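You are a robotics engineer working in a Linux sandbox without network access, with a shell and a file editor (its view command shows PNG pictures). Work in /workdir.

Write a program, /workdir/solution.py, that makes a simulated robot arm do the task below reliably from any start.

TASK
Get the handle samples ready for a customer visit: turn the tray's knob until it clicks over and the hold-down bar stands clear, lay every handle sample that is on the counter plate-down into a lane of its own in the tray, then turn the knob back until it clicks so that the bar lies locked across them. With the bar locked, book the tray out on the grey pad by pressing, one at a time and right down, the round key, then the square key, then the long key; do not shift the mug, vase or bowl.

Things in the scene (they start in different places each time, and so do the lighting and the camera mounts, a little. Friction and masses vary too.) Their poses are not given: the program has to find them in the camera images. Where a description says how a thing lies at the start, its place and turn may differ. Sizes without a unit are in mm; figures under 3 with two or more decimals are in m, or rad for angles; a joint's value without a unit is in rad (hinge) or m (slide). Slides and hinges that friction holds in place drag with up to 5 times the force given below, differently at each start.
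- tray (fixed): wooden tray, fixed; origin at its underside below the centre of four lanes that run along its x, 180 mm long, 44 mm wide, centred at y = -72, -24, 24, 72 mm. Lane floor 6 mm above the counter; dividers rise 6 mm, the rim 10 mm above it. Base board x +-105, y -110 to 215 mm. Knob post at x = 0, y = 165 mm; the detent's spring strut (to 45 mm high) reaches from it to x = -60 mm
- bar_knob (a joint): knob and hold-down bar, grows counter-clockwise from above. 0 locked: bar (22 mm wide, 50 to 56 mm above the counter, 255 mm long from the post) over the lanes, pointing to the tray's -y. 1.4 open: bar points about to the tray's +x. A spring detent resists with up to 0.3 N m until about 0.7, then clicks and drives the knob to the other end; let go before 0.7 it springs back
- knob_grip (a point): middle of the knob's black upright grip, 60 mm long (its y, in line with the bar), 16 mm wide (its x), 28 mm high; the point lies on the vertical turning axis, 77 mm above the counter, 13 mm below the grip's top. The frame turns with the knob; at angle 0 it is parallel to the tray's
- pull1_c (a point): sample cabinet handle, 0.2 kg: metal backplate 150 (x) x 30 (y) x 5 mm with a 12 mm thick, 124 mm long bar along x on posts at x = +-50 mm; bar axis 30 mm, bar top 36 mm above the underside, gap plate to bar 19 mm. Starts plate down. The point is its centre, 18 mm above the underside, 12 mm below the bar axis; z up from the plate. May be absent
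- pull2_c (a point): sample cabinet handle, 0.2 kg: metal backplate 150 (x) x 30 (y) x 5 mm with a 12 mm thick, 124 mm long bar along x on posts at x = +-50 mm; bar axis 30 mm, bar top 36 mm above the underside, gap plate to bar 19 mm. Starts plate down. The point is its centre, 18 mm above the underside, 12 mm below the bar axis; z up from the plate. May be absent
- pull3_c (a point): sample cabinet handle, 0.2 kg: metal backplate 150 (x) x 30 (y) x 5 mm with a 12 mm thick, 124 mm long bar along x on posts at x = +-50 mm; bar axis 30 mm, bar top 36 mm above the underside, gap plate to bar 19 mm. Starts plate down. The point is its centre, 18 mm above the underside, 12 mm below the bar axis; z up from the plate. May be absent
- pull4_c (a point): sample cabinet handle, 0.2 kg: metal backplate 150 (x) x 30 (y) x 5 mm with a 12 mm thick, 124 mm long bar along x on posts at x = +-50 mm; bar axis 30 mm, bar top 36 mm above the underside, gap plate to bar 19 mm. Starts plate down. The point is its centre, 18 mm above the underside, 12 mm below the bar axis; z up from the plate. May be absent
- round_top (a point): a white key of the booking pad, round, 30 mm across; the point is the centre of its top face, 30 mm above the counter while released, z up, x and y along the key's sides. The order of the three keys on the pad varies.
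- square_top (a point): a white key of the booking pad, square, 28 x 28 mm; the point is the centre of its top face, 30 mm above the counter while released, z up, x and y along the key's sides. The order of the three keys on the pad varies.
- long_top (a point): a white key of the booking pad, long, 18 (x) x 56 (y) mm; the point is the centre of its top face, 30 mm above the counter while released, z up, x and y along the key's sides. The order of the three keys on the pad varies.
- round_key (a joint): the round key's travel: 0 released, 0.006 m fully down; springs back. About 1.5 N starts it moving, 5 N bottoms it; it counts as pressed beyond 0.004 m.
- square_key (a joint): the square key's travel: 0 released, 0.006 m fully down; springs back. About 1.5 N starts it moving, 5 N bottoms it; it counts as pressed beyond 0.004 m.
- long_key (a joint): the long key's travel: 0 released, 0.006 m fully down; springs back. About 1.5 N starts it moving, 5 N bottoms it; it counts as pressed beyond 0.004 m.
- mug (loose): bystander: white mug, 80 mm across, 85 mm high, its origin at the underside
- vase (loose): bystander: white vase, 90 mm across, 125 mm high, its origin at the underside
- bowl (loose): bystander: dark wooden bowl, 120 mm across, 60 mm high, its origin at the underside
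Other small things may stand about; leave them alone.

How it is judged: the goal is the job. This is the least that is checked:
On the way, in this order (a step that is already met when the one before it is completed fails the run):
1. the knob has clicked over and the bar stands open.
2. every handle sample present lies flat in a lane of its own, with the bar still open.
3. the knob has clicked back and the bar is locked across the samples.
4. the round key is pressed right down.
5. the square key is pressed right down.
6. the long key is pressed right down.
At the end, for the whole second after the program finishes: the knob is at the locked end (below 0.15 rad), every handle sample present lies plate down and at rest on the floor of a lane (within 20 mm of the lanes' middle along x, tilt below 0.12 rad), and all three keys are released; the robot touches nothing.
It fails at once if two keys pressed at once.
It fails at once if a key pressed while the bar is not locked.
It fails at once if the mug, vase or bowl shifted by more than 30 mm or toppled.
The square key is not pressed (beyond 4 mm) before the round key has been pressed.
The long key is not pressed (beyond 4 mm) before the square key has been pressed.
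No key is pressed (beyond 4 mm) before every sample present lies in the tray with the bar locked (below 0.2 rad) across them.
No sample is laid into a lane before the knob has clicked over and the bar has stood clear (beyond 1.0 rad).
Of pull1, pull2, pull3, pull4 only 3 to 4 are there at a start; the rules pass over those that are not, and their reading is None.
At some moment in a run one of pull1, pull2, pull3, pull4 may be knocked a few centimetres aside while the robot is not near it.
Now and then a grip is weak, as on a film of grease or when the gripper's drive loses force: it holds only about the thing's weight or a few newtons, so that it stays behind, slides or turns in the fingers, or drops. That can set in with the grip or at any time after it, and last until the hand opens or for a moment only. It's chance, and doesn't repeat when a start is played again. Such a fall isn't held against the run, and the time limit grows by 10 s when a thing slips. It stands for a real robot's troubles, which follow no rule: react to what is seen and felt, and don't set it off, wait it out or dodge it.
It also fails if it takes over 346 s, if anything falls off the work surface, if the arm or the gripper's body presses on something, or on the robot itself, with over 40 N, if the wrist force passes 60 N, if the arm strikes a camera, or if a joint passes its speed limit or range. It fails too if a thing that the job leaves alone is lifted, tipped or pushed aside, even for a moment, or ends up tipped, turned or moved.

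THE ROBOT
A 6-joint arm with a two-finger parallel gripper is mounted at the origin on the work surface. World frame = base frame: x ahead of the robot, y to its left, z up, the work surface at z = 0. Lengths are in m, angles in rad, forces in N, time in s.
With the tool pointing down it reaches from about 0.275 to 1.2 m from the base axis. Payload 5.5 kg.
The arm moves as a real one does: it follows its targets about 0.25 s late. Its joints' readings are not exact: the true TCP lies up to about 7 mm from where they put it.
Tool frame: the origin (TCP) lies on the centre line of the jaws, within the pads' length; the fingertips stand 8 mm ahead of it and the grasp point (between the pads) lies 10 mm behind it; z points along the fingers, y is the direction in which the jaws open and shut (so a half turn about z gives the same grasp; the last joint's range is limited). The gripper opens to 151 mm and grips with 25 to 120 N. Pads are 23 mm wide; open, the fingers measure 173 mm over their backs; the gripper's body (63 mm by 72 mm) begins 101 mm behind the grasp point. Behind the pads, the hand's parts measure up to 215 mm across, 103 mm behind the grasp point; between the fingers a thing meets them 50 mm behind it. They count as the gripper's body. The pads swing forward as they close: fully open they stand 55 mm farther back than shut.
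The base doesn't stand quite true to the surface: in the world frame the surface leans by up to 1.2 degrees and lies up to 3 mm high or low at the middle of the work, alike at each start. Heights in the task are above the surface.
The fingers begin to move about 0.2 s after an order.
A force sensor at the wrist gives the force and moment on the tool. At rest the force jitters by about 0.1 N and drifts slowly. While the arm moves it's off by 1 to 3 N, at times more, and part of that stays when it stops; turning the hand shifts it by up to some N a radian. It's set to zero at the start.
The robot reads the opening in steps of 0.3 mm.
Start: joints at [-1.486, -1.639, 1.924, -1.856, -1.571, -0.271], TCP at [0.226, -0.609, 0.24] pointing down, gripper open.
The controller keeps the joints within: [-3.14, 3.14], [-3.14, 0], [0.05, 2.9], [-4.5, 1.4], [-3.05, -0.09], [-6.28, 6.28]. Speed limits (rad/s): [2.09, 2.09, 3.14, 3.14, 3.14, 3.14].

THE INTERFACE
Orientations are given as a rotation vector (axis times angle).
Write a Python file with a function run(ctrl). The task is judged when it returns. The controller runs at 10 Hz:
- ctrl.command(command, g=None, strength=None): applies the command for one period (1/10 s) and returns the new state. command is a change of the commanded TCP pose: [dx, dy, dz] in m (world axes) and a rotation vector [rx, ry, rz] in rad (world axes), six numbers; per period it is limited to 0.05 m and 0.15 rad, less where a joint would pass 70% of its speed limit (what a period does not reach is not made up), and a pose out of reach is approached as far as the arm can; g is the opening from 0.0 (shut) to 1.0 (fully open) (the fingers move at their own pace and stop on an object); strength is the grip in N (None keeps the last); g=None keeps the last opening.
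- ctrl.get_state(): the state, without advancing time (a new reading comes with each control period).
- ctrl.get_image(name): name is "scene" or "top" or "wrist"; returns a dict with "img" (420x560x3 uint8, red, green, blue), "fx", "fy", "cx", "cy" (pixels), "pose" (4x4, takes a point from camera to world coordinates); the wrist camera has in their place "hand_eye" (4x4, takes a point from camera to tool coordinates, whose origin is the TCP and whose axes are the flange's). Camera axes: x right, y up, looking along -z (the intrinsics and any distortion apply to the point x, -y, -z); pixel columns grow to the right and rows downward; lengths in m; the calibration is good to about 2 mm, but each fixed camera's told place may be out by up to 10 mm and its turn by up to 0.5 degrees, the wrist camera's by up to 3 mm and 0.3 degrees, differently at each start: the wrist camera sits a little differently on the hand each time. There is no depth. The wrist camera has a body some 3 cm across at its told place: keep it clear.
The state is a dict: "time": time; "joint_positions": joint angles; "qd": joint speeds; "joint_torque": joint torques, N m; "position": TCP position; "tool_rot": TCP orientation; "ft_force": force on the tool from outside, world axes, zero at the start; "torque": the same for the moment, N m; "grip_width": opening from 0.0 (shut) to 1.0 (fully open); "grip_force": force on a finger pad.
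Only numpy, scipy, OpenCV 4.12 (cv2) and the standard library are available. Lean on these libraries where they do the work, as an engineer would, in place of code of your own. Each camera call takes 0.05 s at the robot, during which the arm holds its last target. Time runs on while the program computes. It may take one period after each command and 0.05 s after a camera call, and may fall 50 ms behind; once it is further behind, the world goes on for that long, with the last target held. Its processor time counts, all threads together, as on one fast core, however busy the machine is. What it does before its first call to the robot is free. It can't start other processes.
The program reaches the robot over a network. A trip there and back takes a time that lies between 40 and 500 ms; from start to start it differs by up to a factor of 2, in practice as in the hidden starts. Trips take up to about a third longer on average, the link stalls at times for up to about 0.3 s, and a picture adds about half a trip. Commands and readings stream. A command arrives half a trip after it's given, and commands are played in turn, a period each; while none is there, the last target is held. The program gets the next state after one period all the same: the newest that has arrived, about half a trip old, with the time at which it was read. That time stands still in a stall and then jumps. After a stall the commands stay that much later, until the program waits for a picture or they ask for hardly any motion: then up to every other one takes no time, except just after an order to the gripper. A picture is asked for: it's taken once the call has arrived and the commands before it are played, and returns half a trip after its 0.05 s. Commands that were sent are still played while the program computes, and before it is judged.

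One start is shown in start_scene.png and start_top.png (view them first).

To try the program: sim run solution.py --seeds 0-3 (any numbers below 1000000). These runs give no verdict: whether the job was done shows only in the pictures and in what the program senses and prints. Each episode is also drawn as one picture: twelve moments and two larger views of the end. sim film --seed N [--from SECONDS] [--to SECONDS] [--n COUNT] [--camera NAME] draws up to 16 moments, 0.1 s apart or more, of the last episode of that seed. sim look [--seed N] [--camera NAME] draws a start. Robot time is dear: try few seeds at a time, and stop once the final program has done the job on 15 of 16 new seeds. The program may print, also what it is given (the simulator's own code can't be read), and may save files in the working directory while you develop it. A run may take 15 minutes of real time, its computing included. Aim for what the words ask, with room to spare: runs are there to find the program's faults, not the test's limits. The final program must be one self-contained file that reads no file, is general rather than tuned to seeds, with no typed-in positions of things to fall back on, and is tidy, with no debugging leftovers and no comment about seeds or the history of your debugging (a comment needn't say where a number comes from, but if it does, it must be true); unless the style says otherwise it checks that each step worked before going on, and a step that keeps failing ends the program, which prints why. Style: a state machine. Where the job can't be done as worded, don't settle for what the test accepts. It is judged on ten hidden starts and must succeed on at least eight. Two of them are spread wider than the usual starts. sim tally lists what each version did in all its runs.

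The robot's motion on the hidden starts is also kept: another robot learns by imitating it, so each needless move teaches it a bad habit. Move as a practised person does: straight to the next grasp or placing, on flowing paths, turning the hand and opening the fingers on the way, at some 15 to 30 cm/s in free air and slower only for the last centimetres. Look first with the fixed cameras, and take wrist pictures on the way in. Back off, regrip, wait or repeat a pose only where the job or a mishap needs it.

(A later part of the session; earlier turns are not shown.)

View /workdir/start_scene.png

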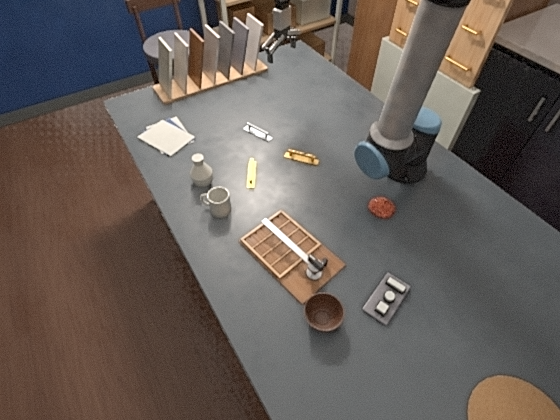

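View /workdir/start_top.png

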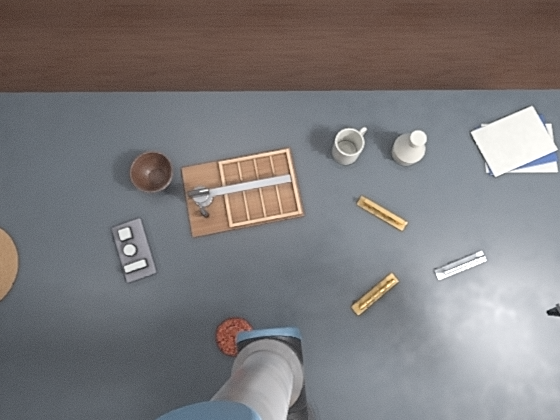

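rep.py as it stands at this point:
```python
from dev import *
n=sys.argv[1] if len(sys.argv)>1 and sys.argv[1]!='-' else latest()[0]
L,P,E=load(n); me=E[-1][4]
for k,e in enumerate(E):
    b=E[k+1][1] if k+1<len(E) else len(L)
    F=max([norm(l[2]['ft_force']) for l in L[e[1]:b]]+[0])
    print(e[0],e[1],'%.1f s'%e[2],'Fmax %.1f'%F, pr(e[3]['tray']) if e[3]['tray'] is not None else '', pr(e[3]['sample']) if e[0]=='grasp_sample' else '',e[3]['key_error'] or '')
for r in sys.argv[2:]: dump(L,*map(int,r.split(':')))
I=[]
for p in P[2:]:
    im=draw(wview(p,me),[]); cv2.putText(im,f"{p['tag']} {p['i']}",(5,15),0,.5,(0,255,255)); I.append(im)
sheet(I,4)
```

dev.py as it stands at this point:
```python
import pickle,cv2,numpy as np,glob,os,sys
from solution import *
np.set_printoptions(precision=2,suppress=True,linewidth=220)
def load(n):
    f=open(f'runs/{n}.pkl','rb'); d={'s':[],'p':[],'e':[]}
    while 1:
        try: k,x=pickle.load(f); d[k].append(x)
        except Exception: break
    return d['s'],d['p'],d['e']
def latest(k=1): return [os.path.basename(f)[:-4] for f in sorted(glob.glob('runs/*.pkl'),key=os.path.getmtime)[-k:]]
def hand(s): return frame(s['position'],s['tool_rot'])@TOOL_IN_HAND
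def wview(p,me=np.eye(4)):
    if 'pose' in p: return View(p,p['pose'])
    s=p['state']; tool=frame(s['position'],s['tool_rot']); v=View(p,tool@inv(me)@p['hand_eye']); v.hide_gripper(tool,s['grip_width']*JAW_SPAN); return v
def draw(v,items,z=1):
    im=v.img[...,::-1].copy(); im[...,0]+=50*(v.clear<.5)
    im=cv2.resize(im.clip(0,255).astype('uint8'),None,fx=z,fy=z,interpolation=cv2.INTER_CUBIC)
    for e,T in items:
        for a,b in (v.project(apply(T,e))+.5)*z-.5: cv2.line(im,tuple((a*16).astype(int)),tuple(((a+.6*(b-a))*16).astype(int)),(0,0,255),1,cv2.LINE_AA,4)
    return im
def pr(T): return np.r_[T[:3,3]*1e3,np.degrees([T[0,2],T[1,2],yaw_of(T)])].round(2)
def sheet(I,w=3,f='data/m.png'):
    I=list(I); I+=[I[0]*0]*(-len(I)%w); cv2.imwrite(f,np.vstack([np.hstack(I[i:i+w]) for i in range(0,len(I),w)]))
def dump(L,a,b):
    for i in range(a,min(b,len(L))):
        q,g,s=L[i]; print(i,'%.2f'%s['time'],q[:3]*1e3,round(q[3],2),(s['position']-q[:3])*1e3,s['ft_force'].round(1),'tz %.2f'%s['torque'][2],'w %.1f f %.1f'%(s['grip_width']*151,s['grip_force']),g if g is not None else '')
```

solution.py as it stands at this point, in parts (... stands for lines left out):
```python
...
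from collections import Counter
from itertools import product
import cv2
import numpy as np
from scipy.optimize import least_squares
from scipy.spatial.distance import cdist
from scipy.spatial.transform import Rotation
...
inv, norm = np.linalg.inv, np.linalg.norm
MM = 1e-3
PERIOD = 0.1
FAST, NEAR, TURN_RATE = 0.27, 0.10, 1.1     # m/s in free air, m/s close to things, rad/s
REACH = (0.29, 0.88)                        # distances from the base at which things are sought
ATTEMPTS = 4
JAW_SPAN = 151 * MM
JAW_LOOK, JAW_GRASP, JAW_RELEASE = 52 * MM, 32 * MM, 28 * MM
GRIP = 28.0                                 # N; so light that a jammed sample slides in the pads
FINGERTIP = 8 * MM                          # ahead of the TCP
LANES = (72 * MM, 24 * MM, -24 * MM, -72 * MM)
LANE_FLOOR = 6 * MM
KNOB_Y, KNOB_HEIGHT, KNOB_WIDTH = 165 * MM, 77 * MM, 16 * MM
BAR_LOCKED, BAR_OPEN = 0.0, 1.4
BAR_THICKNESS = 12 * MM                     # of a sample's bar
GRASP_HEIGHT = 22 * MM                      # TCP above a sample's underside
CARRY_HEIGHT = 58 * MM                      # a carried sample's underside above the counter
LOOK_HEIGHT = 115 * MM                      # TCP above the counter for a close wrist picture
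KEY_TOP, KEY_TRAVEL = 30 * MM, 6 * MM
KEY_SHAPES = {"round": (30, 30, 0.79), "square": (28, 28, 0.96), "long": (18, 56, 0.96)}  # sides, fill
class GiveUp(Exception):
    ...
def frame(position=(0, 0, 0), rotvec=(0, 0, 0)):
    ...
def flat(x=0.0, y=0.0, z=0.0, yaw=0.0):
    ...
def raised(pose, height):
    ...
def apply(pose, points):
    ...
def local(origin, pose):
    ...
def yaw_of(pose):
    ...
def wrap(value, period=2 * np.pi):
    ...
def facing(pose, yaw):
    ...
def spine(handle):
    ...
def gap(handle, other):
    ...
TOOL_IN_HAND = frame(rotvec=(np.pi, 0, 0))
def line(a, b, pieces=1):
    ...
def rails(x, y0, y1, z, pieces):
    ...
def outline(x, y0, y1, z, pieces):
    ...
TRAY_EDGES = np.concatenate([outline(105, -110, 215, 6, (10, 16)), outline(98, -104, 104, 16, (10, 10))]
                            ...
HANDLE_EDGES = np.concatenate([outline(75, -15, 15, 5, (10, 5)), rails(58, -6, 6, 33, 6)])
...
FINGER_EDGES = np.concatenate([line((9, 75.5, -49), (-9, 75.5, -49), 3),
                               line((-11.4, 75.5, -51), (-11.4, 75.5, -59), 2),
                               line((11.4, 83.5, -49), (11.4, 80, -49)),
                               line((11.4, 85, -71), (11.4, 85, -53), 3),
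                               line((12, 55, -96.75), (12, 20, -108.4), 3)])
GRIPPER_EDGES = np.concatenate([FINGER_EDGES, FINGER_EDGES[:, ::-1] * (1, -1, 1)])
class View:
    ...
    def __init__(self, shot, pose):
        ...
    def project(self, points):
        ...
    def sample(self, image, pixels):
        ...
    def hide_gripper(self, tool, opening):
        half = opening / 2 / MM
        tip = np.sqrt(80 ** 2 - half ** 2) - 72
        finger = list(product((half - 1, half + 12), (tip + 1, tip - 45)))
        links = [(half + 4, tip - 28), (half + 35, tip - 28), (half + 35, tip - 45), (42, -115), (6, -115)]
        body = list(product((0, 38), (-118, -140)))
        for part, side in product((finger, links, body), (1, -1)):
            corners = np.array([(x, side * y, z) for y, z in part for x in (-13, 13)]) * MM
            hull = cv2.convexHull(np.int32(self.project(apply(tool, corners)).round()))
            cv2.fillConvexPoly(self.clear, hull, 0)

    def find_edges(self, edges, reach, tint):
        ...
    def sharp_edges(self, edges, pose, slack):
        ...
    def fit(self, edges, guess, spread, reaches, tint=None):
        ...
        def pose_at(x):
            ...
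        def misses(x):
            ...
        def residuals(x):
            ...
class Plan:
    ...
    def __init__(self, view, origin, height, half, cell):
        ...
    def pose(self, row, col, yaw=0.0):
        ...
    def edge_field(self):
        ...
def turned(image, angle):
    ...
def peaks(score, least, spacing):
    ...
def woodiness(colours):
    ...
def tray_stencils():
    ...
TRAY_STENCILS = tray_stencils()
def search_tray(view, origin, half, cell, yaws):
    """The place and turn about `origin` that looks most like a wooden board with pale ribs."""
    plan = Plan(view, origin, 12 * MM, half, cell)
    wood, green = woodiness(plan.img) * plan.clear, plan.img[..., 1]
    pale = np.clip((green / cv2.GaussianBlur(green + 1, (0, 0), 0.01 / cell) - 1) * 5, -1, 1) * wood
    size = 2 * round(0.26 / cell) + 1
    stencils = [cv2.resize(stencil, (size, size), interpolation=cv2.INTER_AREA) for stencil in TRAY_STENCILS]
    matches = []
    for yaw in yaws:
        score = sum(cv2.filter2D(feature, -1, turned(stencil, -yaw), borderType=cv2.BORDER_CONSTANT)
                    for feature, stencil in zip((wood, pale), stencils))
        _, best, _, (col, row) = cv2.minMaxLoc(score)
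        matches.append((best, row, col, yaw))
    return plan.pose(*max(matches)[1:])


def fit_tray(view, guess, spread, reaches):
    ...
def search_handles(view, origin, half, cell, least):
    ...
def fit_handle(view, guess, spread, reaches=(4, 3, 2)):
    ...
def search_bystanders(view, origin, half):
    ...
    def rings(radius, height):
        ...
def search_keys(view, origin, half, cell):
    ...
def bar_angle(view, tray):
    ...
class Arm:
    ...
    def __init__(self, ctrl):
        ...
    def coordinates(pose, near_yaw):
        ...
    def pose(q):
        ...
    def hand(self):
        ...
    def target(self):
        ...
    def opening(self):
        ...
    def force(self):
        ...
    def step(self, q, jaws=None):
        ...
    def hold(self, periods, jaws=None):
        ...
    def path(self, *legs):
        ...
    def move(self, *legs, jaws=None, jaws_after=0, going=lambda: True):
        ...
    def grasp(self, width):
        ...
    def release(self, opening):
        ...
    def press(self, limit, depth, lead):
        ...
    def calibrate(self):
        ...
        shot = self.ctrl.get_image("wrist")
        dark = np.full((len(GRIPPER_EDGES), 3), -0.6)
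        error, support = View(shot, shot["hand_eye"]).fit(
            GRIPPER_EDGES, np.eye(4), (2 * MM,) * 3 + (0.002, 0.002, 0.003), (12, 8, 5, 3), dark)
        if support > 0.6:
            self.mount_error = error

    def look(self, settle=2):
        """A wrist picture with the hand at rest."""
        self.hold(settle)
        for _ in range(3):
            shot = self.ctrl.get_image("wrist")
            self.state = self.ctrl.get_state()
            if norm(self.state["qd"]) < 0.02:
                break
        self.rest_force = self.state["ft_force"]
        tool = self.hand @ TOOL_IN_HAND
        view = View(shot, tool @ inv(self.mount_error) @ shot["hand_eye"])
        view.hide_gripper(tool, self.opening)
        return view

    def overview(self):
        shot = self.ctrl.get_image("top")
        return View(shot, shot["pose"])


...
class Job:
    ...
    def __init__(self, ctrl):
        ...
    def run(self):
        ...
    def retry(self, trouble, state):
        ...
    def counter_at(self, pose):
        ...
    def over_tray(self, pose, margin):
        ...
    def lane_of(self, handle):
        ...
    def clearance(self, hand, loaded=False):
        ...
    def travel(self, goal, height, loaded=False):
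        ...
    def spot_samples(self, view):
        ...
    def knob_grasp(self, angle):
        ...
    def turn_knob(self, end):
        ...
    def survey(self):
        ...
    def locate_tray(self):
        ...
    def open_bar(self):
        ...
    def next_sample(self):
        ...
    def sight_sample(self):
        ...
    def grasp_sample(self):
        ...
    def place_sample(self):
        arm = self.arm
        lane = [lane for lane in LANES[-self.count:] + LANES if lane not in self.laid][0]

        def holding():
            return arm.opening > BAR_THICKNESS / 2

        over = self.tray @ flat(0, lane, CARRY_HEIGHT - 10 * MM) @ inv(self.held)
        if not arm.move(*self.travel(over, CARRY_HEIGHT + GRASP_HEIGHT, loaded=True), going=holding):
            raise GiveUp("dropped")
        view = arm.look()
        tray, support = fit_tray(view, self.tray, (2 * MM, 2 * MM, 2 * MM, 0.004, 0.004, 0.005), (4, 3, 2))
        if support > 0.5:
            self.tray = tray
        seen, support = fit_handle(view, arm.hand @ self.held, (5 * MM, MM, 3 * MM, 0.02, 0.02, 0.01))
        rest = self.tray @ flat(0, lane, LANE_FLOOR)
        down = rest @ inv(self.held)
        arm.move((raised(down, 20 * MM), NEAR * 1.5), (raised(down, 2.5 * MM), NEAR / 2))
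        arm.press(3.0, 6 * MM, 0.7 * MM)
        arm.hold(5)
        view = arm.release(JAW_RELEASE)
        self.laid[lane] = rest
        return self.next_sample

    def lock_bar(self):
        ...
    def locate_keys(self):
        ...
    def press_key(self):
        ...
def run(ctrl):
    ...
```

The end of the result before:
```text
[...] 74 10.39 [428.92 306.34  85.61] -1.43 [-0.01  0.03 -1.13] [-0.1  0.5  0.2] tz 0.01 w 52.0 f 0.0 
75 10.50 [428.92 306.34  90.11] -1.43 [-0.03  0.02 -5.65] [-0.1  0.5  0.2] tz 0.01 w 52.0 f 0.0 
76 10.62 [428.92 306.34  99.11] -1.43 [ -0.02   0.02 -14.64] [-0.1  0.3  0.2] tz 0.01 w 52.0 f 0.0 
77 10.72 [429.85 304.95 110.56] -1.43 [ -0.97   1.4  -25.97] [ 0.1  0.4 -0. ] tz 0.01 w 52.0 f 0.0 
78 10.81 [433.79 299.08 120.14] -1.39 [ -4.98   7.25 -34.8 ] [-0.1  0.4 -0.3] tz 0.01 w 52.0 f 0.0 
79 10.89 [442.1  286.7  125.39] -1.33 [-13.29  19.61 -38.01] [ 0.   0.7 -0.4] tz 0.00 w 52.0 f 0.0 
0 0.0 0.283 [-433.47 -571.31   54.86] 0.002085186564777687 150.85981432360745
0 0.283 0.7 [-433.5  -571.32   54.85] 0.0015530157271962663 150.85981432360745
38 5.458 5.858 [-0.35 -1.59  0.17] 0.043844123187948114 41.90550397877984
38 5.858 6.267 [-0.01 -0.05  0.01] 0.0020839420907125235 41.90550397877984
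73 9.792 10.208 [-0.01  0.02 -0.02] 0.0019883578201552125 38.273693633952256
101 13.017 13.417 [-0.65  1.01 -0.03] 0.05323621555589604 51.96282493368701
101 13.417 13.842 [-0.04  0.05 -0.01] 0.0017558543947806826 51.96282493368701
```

```bash
cd /workdir; python3 - <<'E'
s=open('solution.py').read()
s=s.replace("""    wood, green = woodiness(plan.img) * plan.clear, plan.img[..., 1]
    pale = np.clip((green / cv2.GaussianBlur(green + 1, (0, 0), 0.01 / cell) - 1) * 5, -1, 1) * wood
""","""    wood, green = woodiness(plan.img), plan.img[..., 1]
    pale = np.clip((green / cv2.GaussianBlur(green + 1, (0, 0), 0.01 / cell) - 1) * 5, -1, 1) * wood
    features = (wood - 0.5) * plan.clear, pale * plan.clear
""").replace("zip((wood, pale), stencils)","zip(features, stencils)")
s=s.replace("""    def look(self, settle=2):
        \"\"\"A wrist picture with the hand at rest.\"\"\"
        self.hold(settle)
        for _ in range(3):
            shot = self.ctrl.get_image("wrist")
            self.state = self.ctrl.get_state()
            if norm(self.state["qd"]) < 0.02:
                break
        self.rest_force = self.state["ft_force"]
        tool = self.hand @ TOOL_IN_HAND
        view = View(shot, tool @ inv(self.mount_error) @ shot["hand_eye"])
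        view.hide_gripper(tool, self.opening)
        return view
""","""    def look(self, settle=3):
        \"\"\"A wrist picture as the hand comes to rest, and the hand's pose in it.\"\"\"
        self.hold(settle)
        for _ in range(3):
            shot = self.ctrl.get_image("wrist")
            self.state = self.ctrl.get_state()
            behind = self.coordinates(self.hand, self.goal[3]) - self.goal
            if norm(behind[:3]) < 1.5 * MM and norm(behind[3:]) < 0.008:
                behind *= 1.7       # the picture is a little older than the reading
                break
        else:
            self.goal, behind = self.goal + behind, 0
        self.rest_force = self.state["ft_force"]
        hand = self.pose(self.goal + behind)
        view = View(shot, hand @ TOOL_IN_HAND @ inv(self.mount_error) @ shot["hand_eye"])
        view.hide_gripper(hand @ TOOL_IN_HAND, self.opening)
        view.hand = hand
        return view
""")
s=s.replace("fit_handle(view, arm.hand @ self.held","fit_handle(view, view.hand @ self.held")
s=s.replace("links = [(half + 4, tip - 28), (half + 35, tip - 28), (half + 35, tip - 45), (42, -115), (6, -115)]","links = [(half + 5, tip - 36), (half + 36, tip - 36), (half + 36, tip - 55), (44, -115), (8, -115)]")
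open('solution.py','w').write(s)
s=open('dev.py').read()
s=s.replace("def wview(p,me=np.eye(4)):","def wview(p,me=np.eye(4),L=None):")
s=s.replace("tool=frame(s['position'],s['tool_rot']); v=","H=hand(s)\n    if L: q=L[p['i']-1][0]; H=Arm.pose(q+1.7*(Arm.coordinates(H,q[3])-q))\n    tool=H@TOOL_IN_HAND; v=").replace("JAW_SPAN); return v","JAW_SPAN); v.hand=H; return v")
open('dev.py','w').write(s)
E
python3 - <<'E'
from dev import *
L,P,E=load(latest()[0]); v=wview(P[3],E[-1][4],L); T=E[1][3]['tray']
for dx,dy in ((0,0),(.02,.02),(-.02,.03),(0,-.03)):
    g=search_tray(v,flat(dx,dy)@T,.26,.002,[0.]); t,s=fit_tray(v,g,(0.01, 0.01, 0.01, 0.015, 0.015, 0.03), (8, 5, 3, 2, 2)); print(pr(g),pr(t),s)
E
cat solution.py harness.py > trial.py; sim run trial.py --seeds 14;python3 rep.py
```

View /workdir/data/m.png

```text
[461.01  89.02   0.    -0.    -0.     8.56] [460.01  87.7    8.16  -0.1   -0.06   7.95] 0.90625
[451.62 143.03   0.    -0.    -0.     8.56] [452.07 142.61   7.84  -0.83  -0.01   7.99] 0.7
[451.58 142.86   0.    -0.    -0.     8.56] [452.21 142.67   8.12  -0.38   0.12   7.91] 0.7
[452.47 142.68   0.    -0.    -0.     8.56] [452.2  142.66   8.12  -0.39   0.15   7.9 ] 0.7125
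seed 14: stopped at 19.72 s: the force at the wrist passed 60 N (19.72 s, 1.02 s of it while the program computed)
  peaks (forces smoothed over 0.04 s; joint_speed as a share of its limit): {'wrist_N': 60.34, 'joint_speed': 0.36}
  printed:
    log 6a66b69c
seed 14 drawn, picture: /workdir/pics/film_28_14.png
1 run
survey 0 0.0 s Fmax 0.0   
locate_tray 0 1.6 s Fmax 2.8 [453.89  96.04   0.    -0.    -0.     8.56]  
open_bar 39 6.0 s Fmax 55.9 [460.03  88.57   7.99  -0.1   -0.09   7.92]  
next_sample 77 10.2 s Fmax 0.0 [460.03  88.57   7.99  -0.1   -0.09   7.92]  
sight_sample 77 10.2 s Fmax 2.4 [460.03  88.57   7.99  -0.1   -0.09   7.92]  
grasp_sample 103 13.3 s Fmax 8.7 [460.03  88.57   7.99  -0.1   -0.09   7.92] [668.68 -96.65  13.2   -0.05  -0.09  22.99] 
place_sample 122 15.2 s Fmax 11.6 [460.03  88.57   7.99  -0.1   -0.09   7.92]
```

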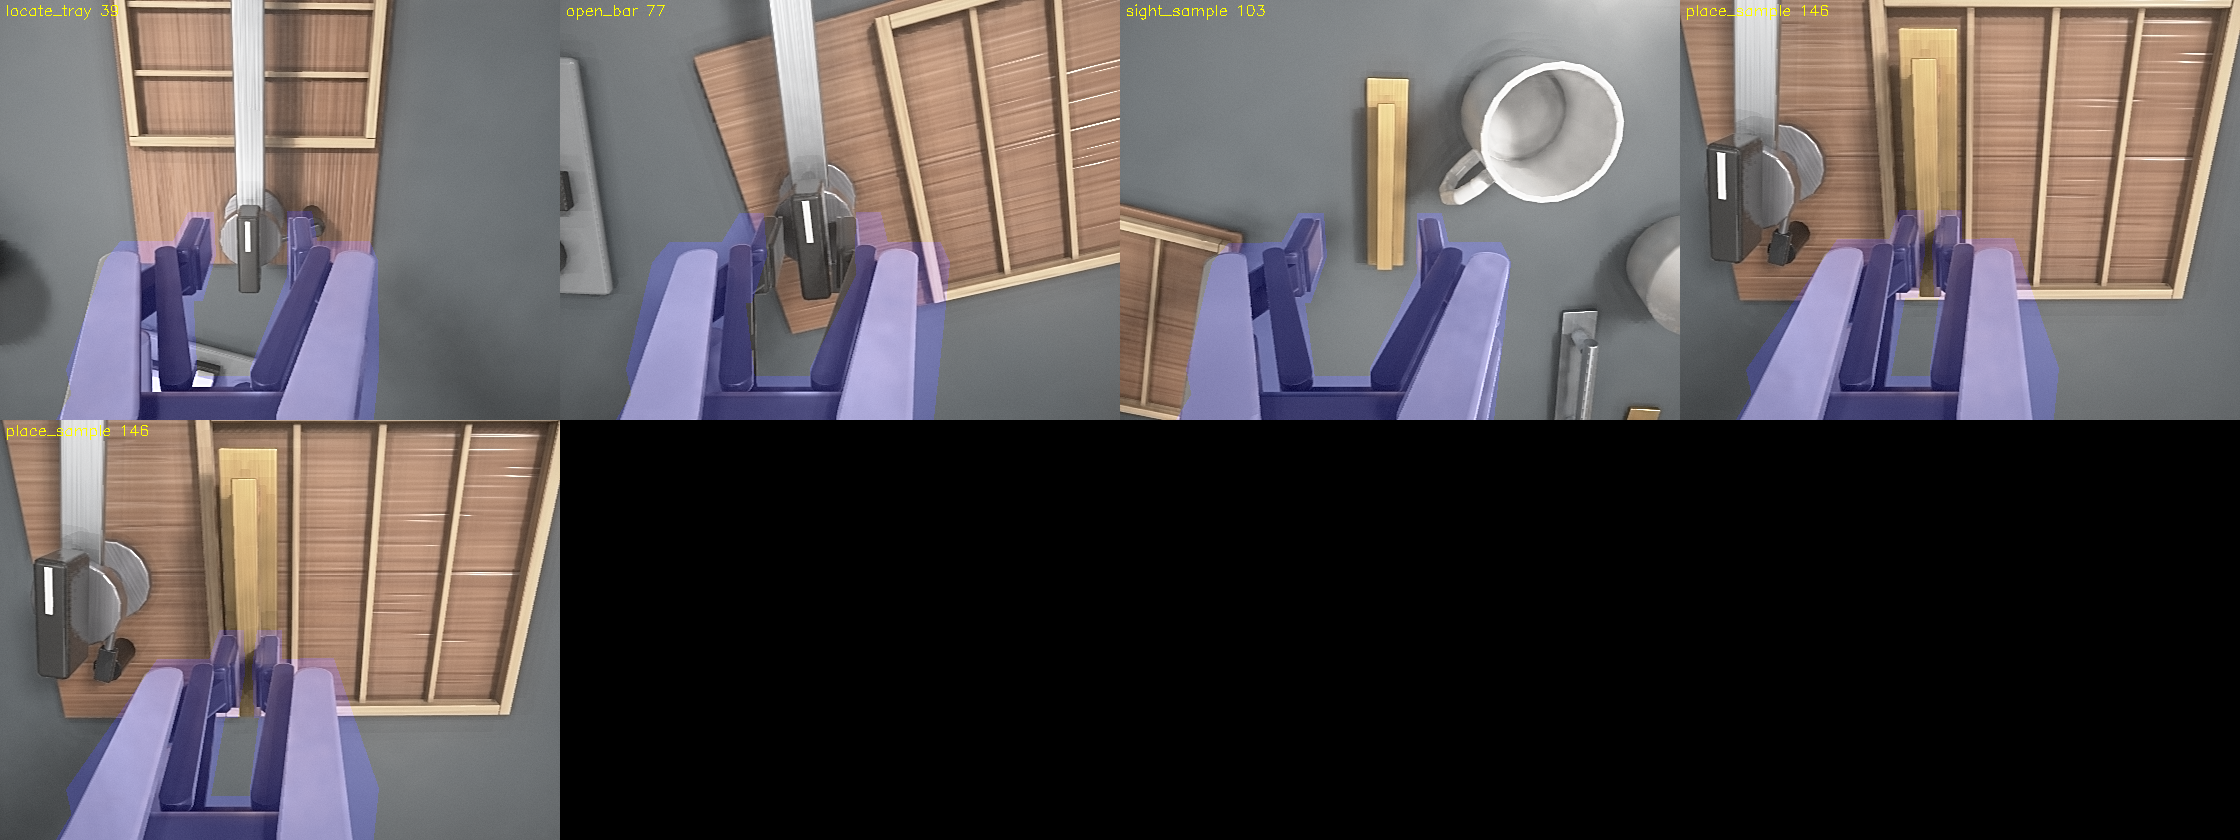

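```bash
cd /workdir; python3 rep.py - 50:82 112:170 | tail -n +7; python3 - <<'E'
from dev import *
L,P,E=load(latest()[0]); me=E[-1][4]; J=E[-1][3]; print(pr(me))
v=wview(P[4],me,L); I=[]
for sz in (.001,.003,.02):
    t,s=fit_handle(v,J['sample']@flat(z=-.003),(.003,.002,sz,.002,.002,.03)); print(pr(t),s)
I.append(draw(v,[(v.sharp_edges(HANDLE_EDGES,t,.2),t)],3)[:900,500:1100])
for p in P[5:7]:
    v=wview(p,me,L); t,s=fit_tray(v,J['tray'],(.002,.002,.002,.004,.004,.005),(4,3,2)); print('tray',pr(t),s,(p['state']['position']-L[p['i']-1][0][:3])*1e3)
    h,s=fit_handle(v,v.hand@J['held'],(.005,.001,.003,.02,.02,.01)); print(pr(J['held']),pr(inv(v.hand)@h),s)
    I.append(draw(v,[(v.sharp_edges(HANDLE_EDGES,h,.2),h),(v.sharp_edges(TRAY_EDGES,t,.1),t)],3)[:900,500:1100])
sheet(I)
E
```

View /workdir/data/m.png

```text
place_sample 122 15.2 s Fmax 11.6 [460.03  88.57   7.99  -0.1   -0.09   7.92]  
50 7.17 [437.15 251.88  85.2 ] -1.43 [ 0.16 -1.61 16.11] [ 0.7 -0.7 -0.3] tz 0.00 w 41.9 f 0.0 0.0
51 7.29 [437.15 251.88  85.2 ] -1.43 [ 0.03 -0.67  8.44] [ 0.2 -0.1 -0.2] tz 0.00 w 41.9 f 0.0 
52 7.37 [437.15 251.88  85.2 ] -1.43 [-0.02 -0.38  5.22] [ 0.   0.1 -0.4] tz 0.00 w 41.9 f 0.0 
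53 7.48 [437.15 251.88  85.2 ] -1.43 [-0.06 -0.14  2.27] [-0.2  0.2 -0.1] tz 0.00 w 41.9 f 0.0 
54 7.58 [437.15 251.88  85.2 ] -1.43 [-0.05 -0.07  1.07] [-0.   0.3 -0.6] tz 0.01 w 39.4 f 0.0 
55 7.62 [437.15 251.88  85.2 ] -1.43 [-0.04 -0.03  0.78] [-0.5  0.5 -0.6] tz -0.00 w 33.0 f 0.0 
56 7.78 [437.15 251.88  85.2 ] -1.43 [-0.8  -0.11  0.3 ] [-23.4  -5.1  29.2] tz 0.12 w 14.8 f 26.2 
57 7.88 [437.07 251.87  85.2 ] -1.42 [-0.69 -0.07  0.32] [-23.9  -5.4  30.4] tz 0.11 w 14.8 f 26.6 
58 7.99 [436.98 251.86  85.2 ] -1.39 [-0.57 -0.06  0.33] [-24.4  -5.6  31.5] tz 0.11 w 14.8 f 26.7 
59 8.07 [436.9  251.85  85.2 ] -1.31 [-0.52 -0.06  0.28] [-24.6  -5.7  32. ] tz 0.10 w 14.8 f 26.8 
60 8.18 [436.81 251.84  85.2 ] -1.21 [-0.4  -0.05  0.31] [-24.5  -5.5  31.8] tz 0.06 w 14.8 f 26.9 
61 8.28 [436.72 251.83  85.2 ] -1.1 [-0.34 -0.05  0.29] [-24.2  -5.6  31.7] tz -0.22 w 14.8 f 26.8 
62 8.38 [436.64 251.82  85.2 ] -0.99 [-0.31 -0.03  0.28] [-24.7  -5.5  31.6] tz -0.36 w 14.8 f 27.0 
63 8.45 [436.55 251.81  85.2 ] -0.88 [-0.26 -0.03  0.29] [-24.8  -5.3  31.8] tz -0.37 w 14.8 f 27.1 
64 8.58 [436.46 251.8   85.2 ] -0.77 [-0.27 -0.04  0.3 ] [-24.7  -6.   31.4] tz -0.39 w 14.8 f 27.3 
65 8.67 [436.38 251.79  85.2 ] -0.66 [-0.31 -0.05  0.28] [-25.1  -6.4  33.2] tz -0.39 w 14.8 f 27.4 
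66 8.77 [436.29 251.78  85.2 ] -0.55 [-0.36 -0.07  0.27] [-27.   -7.1  34.8] tz -0.38 w 14.8 f 27.6 
67 8.88 [436.19 251.76  85.2 ] -0.44 [-0.4  -0.11  0.27] [-28.3  -7.9  35.9] tz -0.33 w 14.8 f 27.8 
68 8.95 [436.09 251.74  85.2 ] -0.33 [-0.41 -0.16  0.27] [-29.3  -8.2  37.3] tz -0.30 w 14.8 f 27.8 
69 9.07 [435.98 251.72  85.2 ] -0.23 [-0.5  -0.25  0.25] [-31.5  -9.1  38.4] tz -0.23 w 14.8 f 27.9 
70 9.18 [435.87 251.69  85.2 ] -0.15 [-0.54 -0.36  0.21] [-32.3 -11.8  40.5] tz -0.16 w 14.8 f 28.0 
71 9.29 [435.75 251.66  85.2 ] -0.11 [-0.56 -0.46  0.21] [-33.2 -13.2  41.6] tz -0.10 w 14.8 f 28.1 
72 9.39 [435.63 251.62  85.2 ] -0.1 [-0.56 -0.58  0.18] [-33.6 -16.5  40.2] tz -0.04 w 14.8 f 28.2 
73 9.49 [435.51 251.57  85.2 ] -0.1 [-0.56 -0.67  0.15] [-33.  -17.3  41.7] tz 0.01 w 14.8 f 28.2 
74 9.58 [435.51 251.57  85.2 ] -0.1 [-0.59 -0.81  0.16] [-33.  -18.6  41.1] tz 0.05 w 14.8 f 28.2 0.34437086092715236
75 9.68 [435.51 251.57  85.2 ] -0.1 [-0.67 -0.91  0.16] [-30.8 -19.5  40.3] tz 0.07 w 14.8 f 28.1 
76 9.79 [435.51 251.57  85.2 ] -0.1 [-0.7  -1.03  0.17] [-30.1 -19.7  38.3] tz 0.09 w 14.8 f 27.9 
77 10.31 [435.51 251.57  86.32] -0.1 [ 0.01  0.01 -1.14] [ 0.2  0.2 -0.3] tz -0.01 w 52.0 f 0.0 
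78 10.39 [435.51 251.57  90.82] -0.1 [ 0.01  0.03 -5.62] [ 0.1  0.2 -0.2] tz -0.00 w 52.0 f 0.0 
79 10.50 [435.51 251.57  99.82] -0.1 [ -0.01   0.03 -14.62] [ 0.1  0.1 -0.2] tz -0.01 w 52.0 f 0.0 
80 10.62 [436.54 250.05 111.26] -0.1 [ -1.05   1.53 -25.79] [ 0.1 -0.1 -0.2] tz -0.01 w 52.0 f 0.0 
81 10.72 [440.88 243.63 120.79] -0.09 [ -5.47   7.93 -34.48] [ 0.3  0.3 -0.8] tz 0.01 w 52.0 f 0.0 
112 14.28 [ 641.04 -108.4    37.06] 0.4 [ 7.02  3.72 47.31] [ 0.8  0.8 -0.6] tz 0.00 w 32.1 f 0.0 
113 14.39 [ 641.04 -108.4    35.43] 0.4 [ 3.62  1.82 37.03] [ 0.4  0.4 -0.5] tz -0.01 w 32.1 f 0.0 
114 14.50 [ 641.04 -108.4    35.16] 0.4 [ 1.83  0.78 26.26] [-1.1  0.6 -0.2] tz -0.01 w 32.1 f 0.0 
115 14.60 [ 641.04 -108.4    35.16] 0.4 [ 0.85  0.37 17.19] [-0.5 -0.1 -1.1] tz -0.01 w 32.1 f 0.0 0.0
116 14.70 [ 641.04 -108.4    35.16] 0.4 [ 0.36  0.19 10.14] [-0.6 -0.9  0. ] tz -0.00 w 32.1 f 0.0 
117 14.80 [ 641.04 -108.4    35.16] 0.4 [0.09 0.13 5.39] [-0.2  0.2 -1.3] tz 0.01 w 32.1 f 0.0 
118 14.91 [ 641.04 -108.4    35.16] 0.4 [-0.01  0.08  2.51] [ 0.2  0.3 -0.2] tz 0.01 w 32.1 f 0.0 
119 15.01 [ 641.04 -108.4    35.16] 0.4 [-0.01  0.04  1.2 ] [-0.2 -0.2  0.3] tz -0.00 w 29.3 f 0.0 
120 15.11 [ 641.04 -108.4    35.16] 0.4 [-0.03  0.04  0.54] [ 0.3 -0.3  0.2] tz 0.00 w 13.7 f 0.0 
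121 15.18 [ 641.04 -108.4    35.16] 0.4 [ 0.41 -0.2   0.75] [-1.   0.2  8.6] tz 0.01 w 9.8 f 30.5 
122 15.30 [ 641.04 -108.4    36.29] 0.4 [ 0.47 -0.21 -0.41] [-2.1  0.5 10.6] tz 0.02 w 9.8 f 30.7 
123 15.41 [ 641.04 -108.4    40.79] 0.4 [ 0.55 -0.27 -4.9 ] [-2.3  0.4 11.2] tz 0.03 w 9.8 f 30.8 
124 15.50 [ 641.04 -108.4    49.79] 0.4 [  0.56  -0.26 -13.91] [-2.1  0.4 11.4] tz 0.04 w 9.8 f 30.8 
125 15.61 [ 640.92 -108.26   62.06] 0.4 [  0.68  -0.39 -26.15] [-0.1 -0.   6.8] tz 0.03 w 9.8 f 30.2 
126 15.69 [ 639.11 -106.09   74.07] 0.4 [  2.15  -2.43 -38.02] [ 0.1 -0.1 -2.1] tz -0.01 w 9.8 f 29.1 
127 15.81 [632.85 -98.6   82.4 ] 0.39 [  7.83  -9.63 -44.25] [-0.6  1.2 -3.3] tz 0.01 w 9.8 f 29.0 
128 15.91 [620.94 -84.36  86.08] 0.38 [ 19.7  -23.85 -42.67] [-0.2  0.5 -3.9] tz 0.00 w 9.8 f 29.0 
129 16.01 [604.95 -65.23  86.38] 0.36 [ 35.65 -42.76 -34.72] [-0.4  0.9 -3.4] tz -0.00 w 9.8 f 29.0 
130 16.07 [587.64 -44.53  85.6 ] 0.34 [ 52.6  -63.01 -28.23] [-0.3 -0.4 -2.6] tz -0.00 w 9.8 f 29.0 
131 16.07 [570.33 -23.82  84.81] 0.32 [ 69.91 -83.72 -27.45] [-0.3 -0.4 -2.6] tz -0.00 w 9.8 f 29.0 
132 16.31 [553.01  -3.12  84.03] 0.3 [ 76.23 -90.88  -5.95] [ 0.4 -0.3 -2.9] tz -0.01 w 9.8 f 29.0 
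133 16.40 [535.7   17.59  83.25] 0.28 [  84.55 -100.74   -1.26] [-0.8  0.7 -2.8] tz 0.00 w 9.8 f 29.0 
134 16.50 [518.39  38.29  82.46] 0.26 [  93.8  -111.81    1.8 ] [ 0.4 -0.9 -2.7] tz 0.01 w 9.8 f 29.0 
135 16.62 [501.08  58.99  81.68] 0.23 [  99.13 -117.99    3.58] [ 2.2  1.6 -2.8] tz -0.01 w 9.8 f 29.0 
136 16.71 [483.77  79.7   80.9 ] 0.21 [ 104.07 -123.66    4.39] [ 2.1 -0.6 -2.7] tz -0.01 w 9.8 f 29.0 
137 16.81 [466.45 100.4   80.11] 0.19 [ 106.17 -125.81    4.89] [-1.4 -0.1 -1.8] tz -0.00 w 9.8 f 29.0 
138 16.89 [449.62 120.54  79.35] 0.17 [ 109.48 -129.53    5.18] [ 0.1 -1.9 -0.2] tz 0.00 w 9.8 f 29.0 
139 17.02 [435.19 137.8   78.7 ] 0.16 [ 102.95 -121.43    5.  ] [-1.   0.9 -1.6] tz -0.01 w 9.8 f 29.0 
140 17.07 [425.57 149.31  78.26] 0.14 [ 102.65 -120.97    5.04] [ 0.3  0.2 -2. ] tz -0.01 w 9.8 f 29.0 
141 17.18 [421.23 154.49  78.07] 0.14 [  89.84 -105.51    4.45] [ 0.1  0.5 -2.1] tz -0.01 w 9.8 f 29.0 
142 17.32 [420.27 155.64  78.02] 0.14 [ 66.45 -77.35   3.35] [-1.6  1.  -3.9] tz 0.00 w 9.8 f 29.0 
143 17.38 [420.27 155.64  78.02] 0.14 [ 55.11 -63.75   2.8 ] [ 0.   1.6 -3.1] tz -0.00 w 9.8 f 29.0 
144 17.52 [420.27 155.64  78.02] 0.14 [ 33.83 -38.53   1.68] [-0.6  0.6 -2.9] tz -0.01 w 9.8 f 29.0 
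145 17.61 [420.27 155.64  78.02] 0.14 [ 21.79 -24.48   1.1 ] [-1.4  0.7 -3.3] tz -0.00 w 9.8 f 29.0 
146 18.55 [420.2  155.53  76.78] 0.14 [-0.16  0.12  1.02] [ 0.3 -0.2 -2.9] tz 0.00 w 9.8 f 29.0 
147 18.66 [419.94 155.15  72.23] 0.14 [0.06 0.52 5.55] [ 0.2 -0.1 -2.8] tz 0.00 w 9.8 f 29.0 
148 18.76 [419.55 154.56  64.39] 0.14 [ 0.47  1.11 13.41] [ 0.3 -0.1 -2.6] tz 0.00 w 9.8 f 29.0 
149 18.80 [419.19 154.02  55.71] 0.14 [ 0.84  1.64 22.01] [ 0.3 -0.2 -2.8] tz -0.00 w 9.8 f 29.0 
150 18.93 [419.01 153.75  48.69] 0.14 [ 1.01  1.81 27.88] [ 0.4 -0.1 -3.1] tz -0.00 w 9.8 f 29.0 
151 19.03 [418.97 153.7   43.72] 0.14 [ 0.96  1.67 30.38] [ 0.1 -0.4 -2.9] tz 0.01 w 9.8 f 29.0 
152 19.15 [418.97 153.7   40.41] 0.14 [ 0.76  1.24 28.2 ] [-0.6  0.1 -1.7] tz -0.01 w 9.8 f 29.0 
153 19.23 [418.97 153.7   38.76] 0.14 [ 0.52  0.88 24.52] [ 0.1 -0.4 -2.7] tz -0.00 w 9.8 f 29.0 
154 19.33 [418.97 153.7   38.34] 0.14 [ 0.21  0.52 18.18] [ 0.  -0.2 -2.9] tz -0.01 w 9.8 f 29.0 
155 19.42 [418.97 153.7   38.34] 0.14 [-0.    0.32 13.04] [ 0.6 -0.1 -2.1] tz 0.00 w 9.8 f 29.0 
156 19.52 [418.97 153.7   38.34] 0.14 [-0.16  0.16  7.66] [-0.2  0.  -3.2] tz -0.01 w 9.8 f 29.0 
[-0.34  0.74 -0.67  0.02  0.03 -0.07]
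[668.36 -96.59   8.11  -0.05  -0.09  22.69] 0.8095238095238095
[667.89 -96.6    3.53  -0.03  -0.06  22.46] 0.9523809523809523
[667.84 -96.61   3.17  -0.01  -0.06  22.46] 0.9523809523809523
tray [457.57  88.08   7.32  -0.21  -0.5    7.91] 0.9420289855072463 [ 1.03 -1.36 -0.15]
[ 30.   0. -22.  -0.  -0.   0.] [ 29.24   0.77 -30.74   0.62   0.4   -0.26] 0.7916666666666666
tray [458.8   86.82   7.42  -0.24  -0.51   7.99] 0.9411764705882353 [-0.24 -0.02 -0.24]
[ 30.   0. -22.  -0.  -0.   0.] [ 29.26   0.79 -30.83   0.62   0.35  -0.27] 0.7916666666666666
```

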